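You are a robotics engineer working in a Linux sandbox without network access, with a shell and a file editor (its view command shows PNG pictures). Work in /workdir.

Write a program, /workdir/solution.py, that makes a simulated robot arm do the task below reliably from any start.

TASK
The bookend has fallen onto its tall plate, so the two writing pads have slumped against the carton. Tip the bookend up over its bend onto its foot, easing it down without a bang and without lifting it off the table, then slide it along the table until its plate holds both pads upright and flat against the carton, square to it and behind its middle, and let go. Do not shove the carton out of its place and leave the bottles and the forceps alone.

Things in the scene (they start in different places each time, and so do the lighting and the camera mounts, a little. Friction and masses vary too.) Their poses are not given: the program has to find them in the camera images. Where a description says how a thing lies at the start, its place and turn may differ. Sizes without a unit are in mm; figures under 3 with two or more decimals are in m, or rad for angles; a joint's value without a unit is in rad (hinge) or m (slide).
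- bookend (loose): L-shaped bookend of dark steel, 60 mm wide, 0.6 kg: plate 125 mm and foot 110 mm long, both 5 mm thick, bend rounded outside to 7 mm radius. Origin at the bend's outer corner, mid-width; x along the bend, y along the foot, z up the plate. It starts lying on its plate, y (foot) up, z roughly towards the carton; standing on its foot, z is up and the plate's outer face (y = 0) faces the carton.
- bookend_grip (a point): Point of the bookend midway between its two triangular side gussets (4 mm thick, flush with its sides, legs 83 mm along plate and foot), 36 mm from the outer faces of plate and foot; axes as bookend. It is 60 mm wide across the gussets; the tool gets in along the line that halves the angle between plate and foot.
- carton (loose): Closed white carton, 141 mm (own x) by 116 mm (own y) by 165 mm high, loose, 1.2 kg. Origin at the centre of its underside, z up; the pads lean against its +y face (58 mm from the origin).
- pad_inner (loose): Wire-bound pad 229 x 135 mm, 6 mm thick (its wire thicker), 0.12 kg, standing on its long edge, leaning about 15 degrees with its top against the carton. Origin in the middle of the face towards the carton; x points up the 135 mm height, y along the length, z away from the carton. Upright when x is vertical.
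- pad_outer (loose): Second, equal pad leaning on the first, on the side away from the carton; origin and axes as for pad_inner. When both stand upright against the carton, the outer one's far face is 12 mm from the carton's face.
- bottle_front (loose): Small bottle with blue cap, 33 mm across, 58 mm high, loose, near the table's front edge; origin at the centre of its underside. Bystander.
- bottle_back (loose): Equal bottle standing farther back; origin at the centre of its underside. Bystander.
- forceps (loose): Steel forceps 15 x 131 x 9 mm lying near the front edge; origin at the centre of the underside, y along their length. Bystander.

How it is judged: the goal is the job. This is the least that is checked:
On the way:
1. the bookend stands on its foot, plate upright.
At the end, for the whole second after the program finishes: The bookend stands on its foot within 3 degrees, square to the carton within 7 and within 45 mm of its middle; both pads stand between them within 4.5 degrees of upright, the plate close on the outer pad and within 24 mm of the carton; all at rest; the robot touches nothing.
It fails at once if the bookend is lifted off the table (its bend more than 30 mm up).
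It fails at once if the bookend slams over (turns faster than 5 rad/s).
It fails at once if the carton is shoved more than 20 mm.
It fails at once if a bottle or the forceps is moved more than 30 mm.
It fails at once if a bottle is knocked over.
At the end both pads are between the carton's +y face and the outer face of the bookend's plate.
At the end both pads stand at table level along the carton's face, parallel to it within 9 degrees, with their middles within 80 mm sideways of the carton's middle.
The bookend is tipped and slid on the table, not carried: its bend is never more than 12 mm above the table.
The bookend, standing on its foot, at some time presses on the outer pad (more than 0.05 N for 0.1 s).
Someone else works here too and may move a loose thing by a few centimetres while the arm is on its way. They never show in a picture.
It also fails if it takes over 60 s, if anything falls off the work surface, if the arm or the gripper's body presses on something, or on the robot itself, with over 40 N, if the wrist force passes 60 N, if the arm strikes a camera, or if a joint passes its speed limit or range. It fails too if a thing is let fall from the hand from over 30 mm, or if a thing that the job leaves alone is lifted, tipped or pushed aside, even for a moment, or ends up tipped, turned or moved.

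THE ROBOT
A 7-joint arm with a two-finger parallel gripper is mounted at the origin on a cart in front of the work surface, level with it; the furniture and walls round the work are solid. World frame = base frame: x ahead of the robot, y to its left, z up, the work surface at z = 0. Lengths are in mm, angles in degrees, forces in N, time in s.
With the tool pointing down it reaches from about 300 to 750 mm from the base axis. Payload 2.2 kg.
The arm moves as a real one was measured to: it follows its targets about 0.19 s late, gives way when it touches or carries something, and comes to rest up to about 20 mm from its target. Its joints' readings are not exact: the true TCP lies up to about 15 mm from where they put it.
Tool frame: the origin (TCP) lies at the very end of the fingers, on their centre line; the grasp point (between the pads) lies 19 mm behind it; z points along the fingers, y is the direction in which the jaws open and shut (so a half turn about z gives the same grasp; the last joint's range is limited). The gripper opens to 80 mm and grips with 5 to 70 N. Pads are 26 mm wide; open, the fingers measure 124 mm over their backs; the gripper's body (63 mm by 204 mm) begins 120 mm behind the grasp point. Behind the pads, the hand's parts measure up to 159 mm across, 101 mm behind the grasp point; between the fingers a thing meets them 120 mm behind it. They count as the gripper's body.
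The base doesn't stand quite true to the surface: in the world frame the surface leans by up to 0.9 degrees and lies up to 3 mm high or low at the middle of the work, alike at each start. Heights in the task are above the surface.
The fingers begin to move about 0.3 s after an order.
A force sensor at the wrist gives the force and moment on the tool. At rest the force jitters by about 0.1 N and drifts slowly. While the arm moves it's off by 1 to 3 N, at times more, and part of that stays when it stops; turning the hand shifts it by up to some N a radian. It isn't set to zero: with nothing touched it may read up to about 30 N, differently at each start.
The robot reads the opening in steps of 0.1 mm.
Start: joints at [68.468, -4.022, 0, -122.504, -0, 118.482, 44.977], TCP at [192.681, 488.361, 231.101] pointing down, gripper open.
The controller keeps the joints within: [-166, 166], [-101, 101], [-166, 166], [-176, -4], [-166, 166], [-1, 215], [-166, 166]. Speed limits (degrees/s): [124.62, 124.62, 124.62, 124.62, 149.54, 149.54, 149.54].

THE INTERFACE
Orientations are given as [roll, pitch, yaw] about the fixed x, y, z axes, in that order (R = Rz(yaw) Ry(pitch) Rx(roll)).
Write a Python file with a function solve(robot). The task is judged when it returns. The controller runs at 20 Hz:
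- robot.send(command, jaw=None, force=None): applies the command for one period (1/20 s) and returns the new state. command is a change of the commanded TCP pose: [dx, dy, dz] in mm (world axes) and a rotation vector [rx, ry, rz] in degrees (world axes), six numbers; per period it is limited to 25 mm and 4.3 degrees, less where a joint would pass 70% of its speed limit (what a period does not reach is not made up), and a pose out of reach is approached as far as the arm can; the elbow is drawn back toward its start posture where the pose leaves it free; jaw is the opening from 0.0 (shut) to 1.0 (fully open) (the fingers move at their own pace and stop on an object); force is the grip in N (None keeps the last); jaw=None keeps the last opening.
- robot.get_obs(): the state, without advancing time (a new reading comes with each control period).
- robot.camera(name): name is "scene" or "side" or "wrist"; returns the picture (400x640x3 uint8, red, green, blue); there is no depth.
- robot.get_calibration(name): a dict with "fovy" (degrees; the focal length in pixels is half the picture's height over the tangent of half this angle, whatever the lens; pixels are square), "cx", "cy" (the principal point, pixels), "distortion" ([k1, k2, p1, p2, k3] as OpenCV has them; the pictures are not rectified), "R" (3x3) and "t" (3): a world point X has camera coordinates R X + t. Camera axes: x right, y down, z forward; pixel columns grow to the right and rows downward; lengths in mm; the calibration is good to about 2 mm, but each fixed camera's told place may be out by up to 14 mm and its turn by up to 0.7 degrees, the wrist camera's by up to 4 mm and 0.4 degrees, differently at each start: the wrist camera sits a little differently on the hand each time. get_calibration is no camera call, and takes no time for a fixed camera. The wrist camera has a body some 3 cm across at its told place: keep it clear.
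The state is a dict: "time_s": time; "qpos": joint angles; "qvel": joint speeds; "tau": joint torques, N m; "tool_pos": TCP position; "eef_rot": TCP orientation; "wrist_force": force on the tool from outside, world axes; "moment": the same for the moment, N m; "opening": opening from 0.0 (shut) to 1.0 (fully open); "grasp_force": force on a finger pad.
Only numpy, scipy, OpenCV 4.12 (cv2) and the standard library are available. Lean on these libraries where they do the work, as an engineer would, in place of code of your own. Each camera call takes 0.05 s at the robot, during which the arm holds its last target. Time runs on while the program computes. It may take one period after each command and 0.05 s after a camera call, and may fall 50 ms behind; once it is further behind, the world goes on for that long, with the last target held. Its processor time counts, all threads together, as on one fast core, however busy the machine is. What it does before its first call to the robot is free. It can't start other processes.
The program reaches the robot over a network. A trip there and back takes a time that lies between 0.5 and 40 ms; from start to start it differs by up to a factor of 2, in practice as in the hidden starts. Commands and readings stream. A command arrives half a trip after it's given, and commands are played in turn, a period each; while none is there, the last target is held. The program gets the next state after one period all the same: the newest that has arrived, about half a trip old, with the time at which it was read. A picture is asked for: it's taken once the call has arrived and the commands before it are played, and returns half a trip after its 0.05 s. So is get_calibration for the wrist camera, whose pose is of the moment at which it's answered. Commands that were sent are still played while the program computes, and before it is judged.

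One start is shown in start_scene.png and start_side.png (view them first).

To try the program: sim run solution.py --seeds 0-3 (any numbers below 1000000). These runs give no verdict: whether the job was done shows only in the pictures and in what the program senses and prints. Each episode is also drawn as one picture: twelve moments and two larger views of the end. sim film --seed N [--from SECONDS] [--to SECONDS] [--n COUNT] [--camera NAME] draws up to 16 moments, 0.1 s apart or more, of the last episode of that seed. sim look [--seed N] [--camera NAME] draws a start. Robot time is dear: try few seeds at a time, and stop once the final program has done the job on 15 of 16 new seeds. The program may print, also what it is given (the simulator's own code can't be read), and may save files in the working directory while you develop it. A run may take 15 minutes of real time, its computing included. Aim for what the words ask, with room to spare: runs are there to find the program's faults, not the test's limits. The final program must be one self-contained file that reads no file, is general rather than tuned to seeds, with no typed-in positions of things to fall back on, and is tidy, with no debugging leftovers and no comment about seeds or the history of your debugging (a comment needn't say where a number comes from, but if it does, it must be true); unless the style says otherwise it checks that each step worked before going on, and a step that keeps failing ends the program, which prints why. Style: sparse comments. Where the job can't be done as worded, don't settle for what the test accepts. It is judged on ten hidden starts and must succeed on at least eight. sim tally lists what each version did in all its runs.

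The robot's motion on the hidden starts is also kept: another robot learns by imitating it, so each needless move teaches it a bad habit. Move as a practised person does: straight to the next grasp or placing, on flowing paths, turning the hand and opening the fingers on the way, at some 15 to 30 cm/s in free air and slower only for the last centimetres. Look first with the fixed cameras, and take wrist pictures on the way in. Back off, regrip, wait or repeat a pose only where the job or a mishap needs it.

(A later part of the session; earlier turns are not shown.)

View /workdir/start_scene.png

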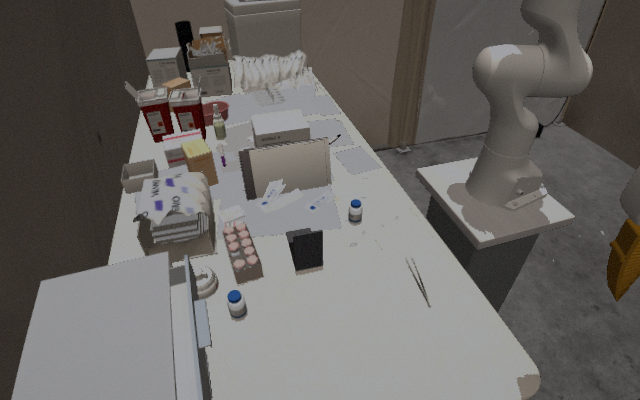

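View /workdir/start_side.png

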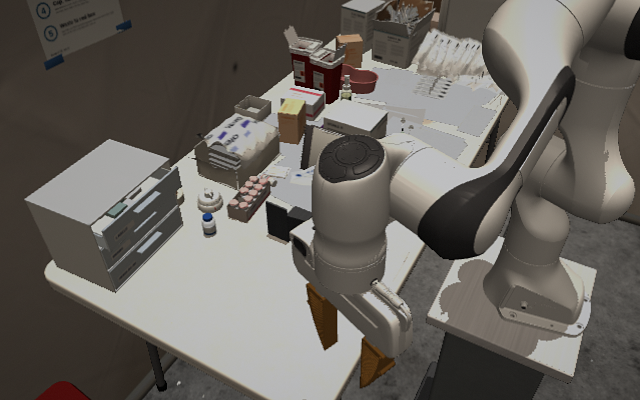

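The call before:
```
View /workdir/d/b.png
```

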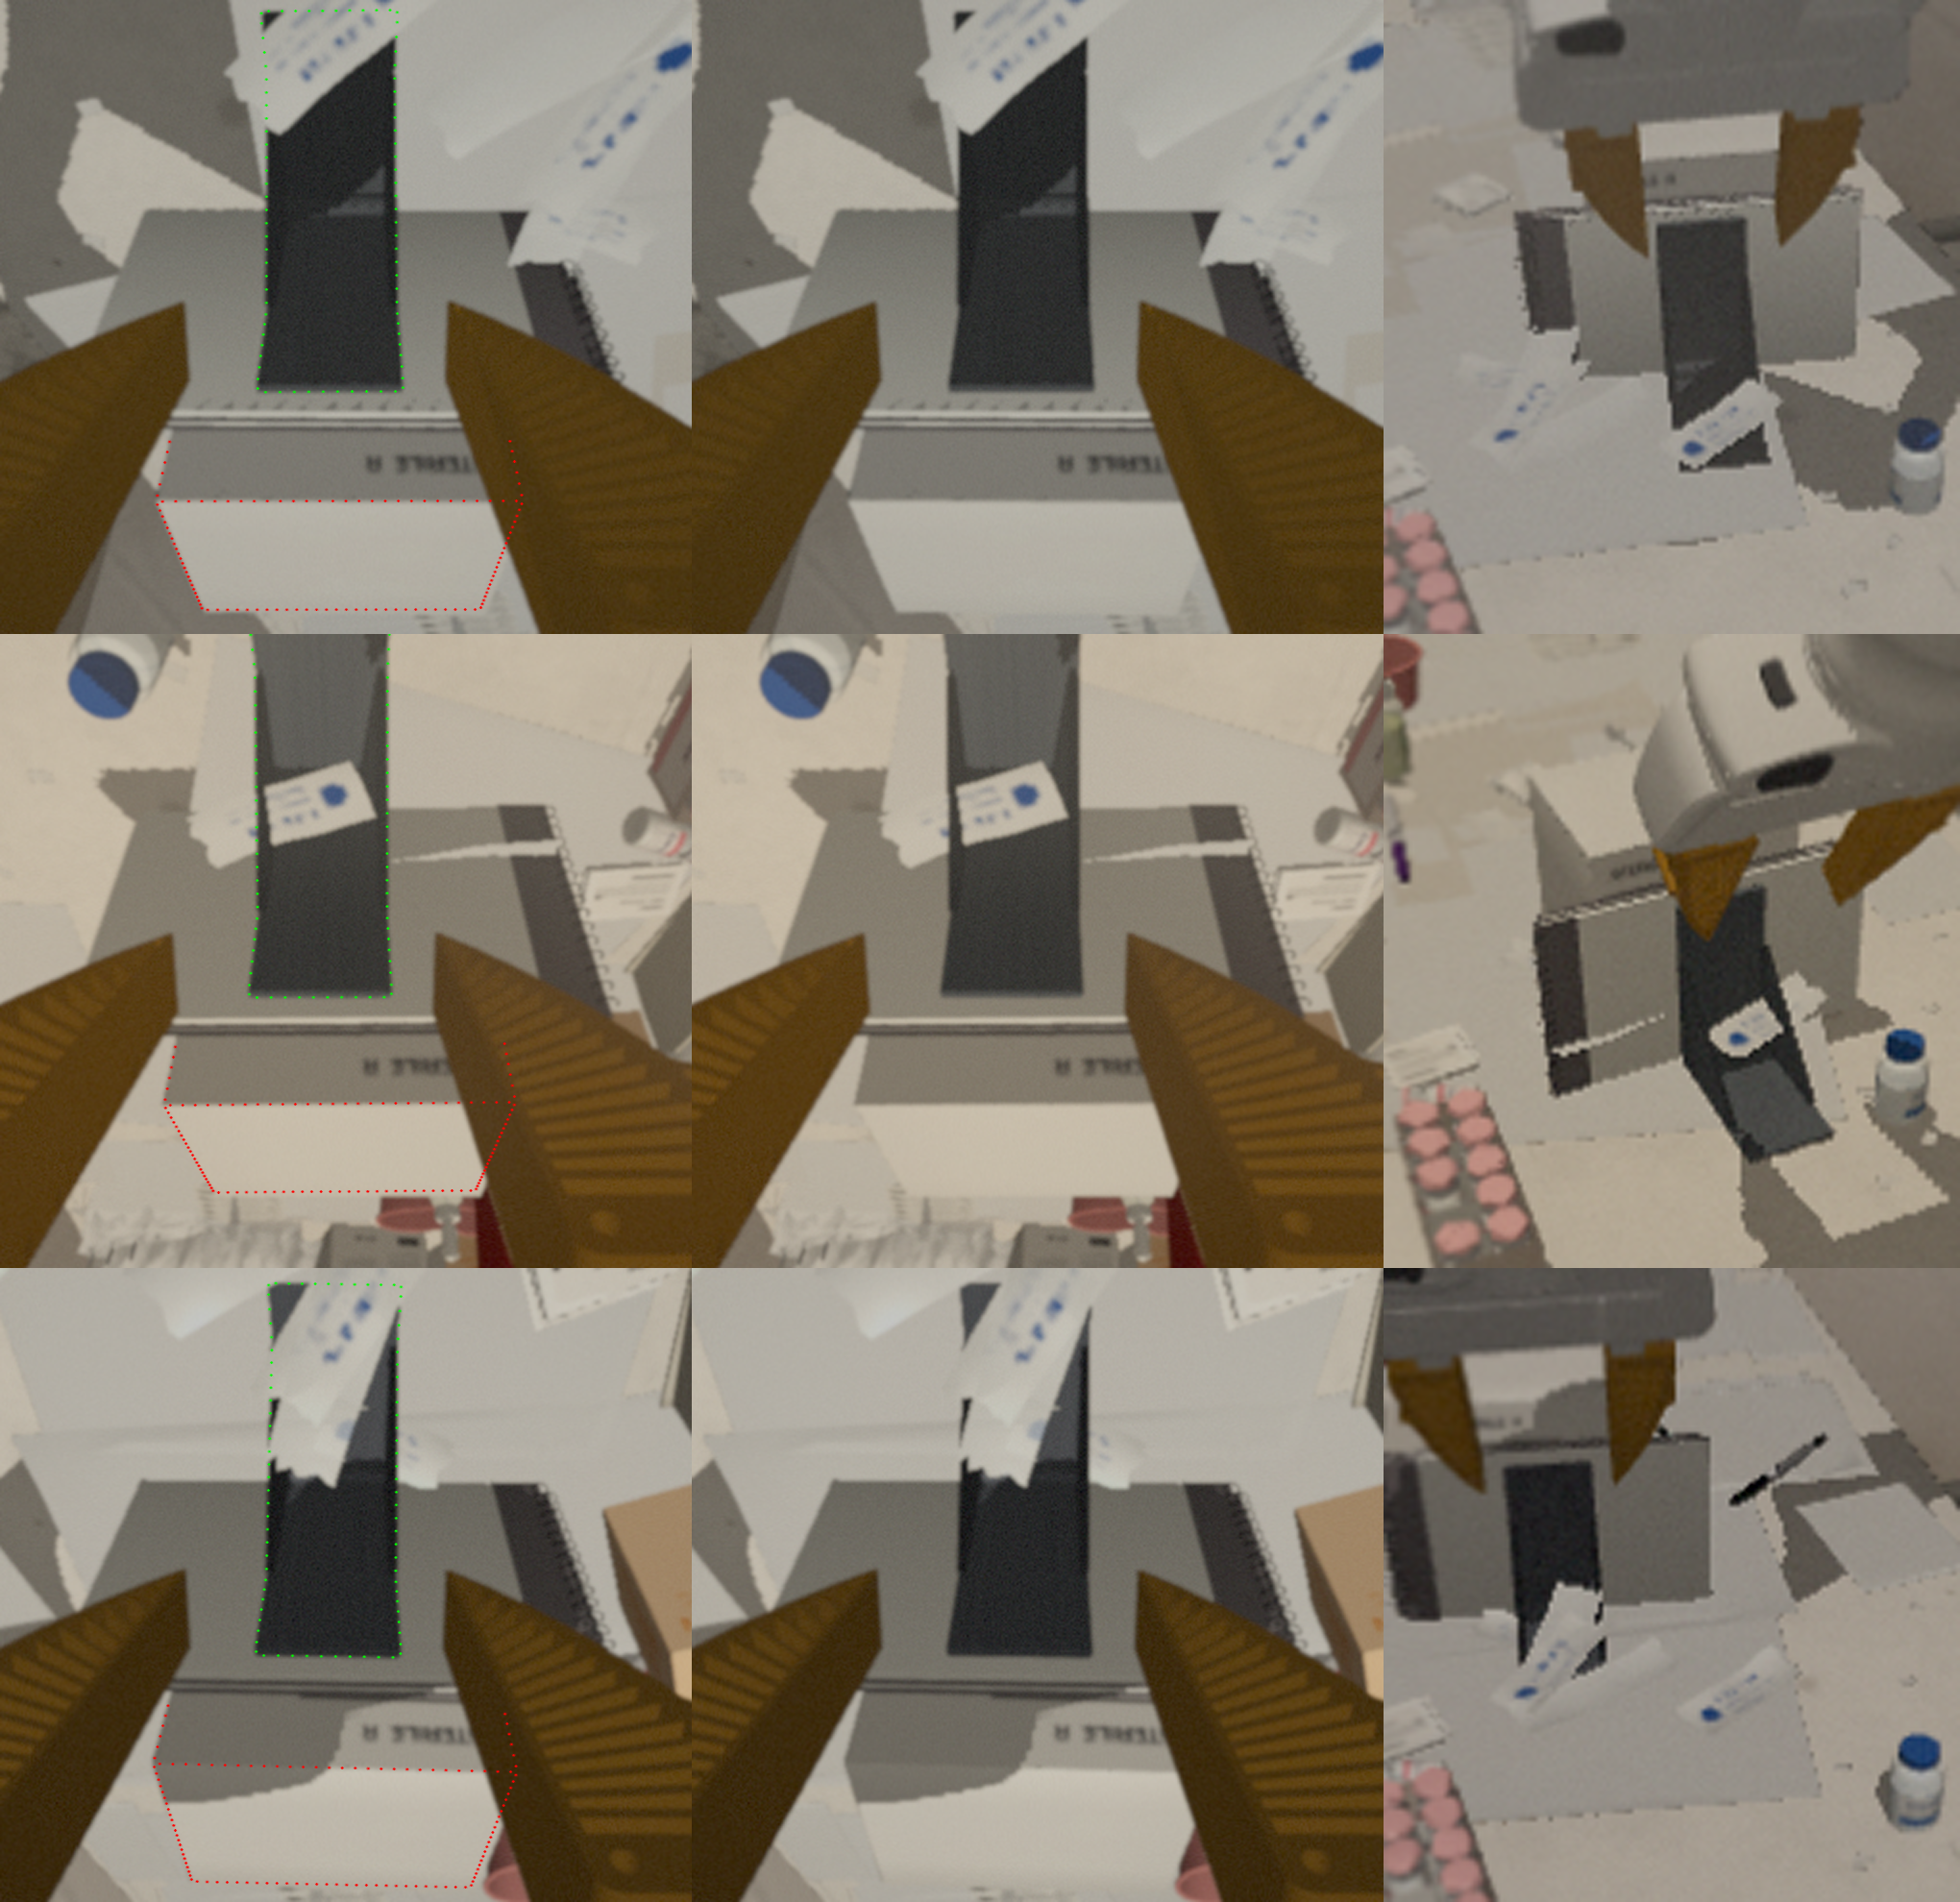

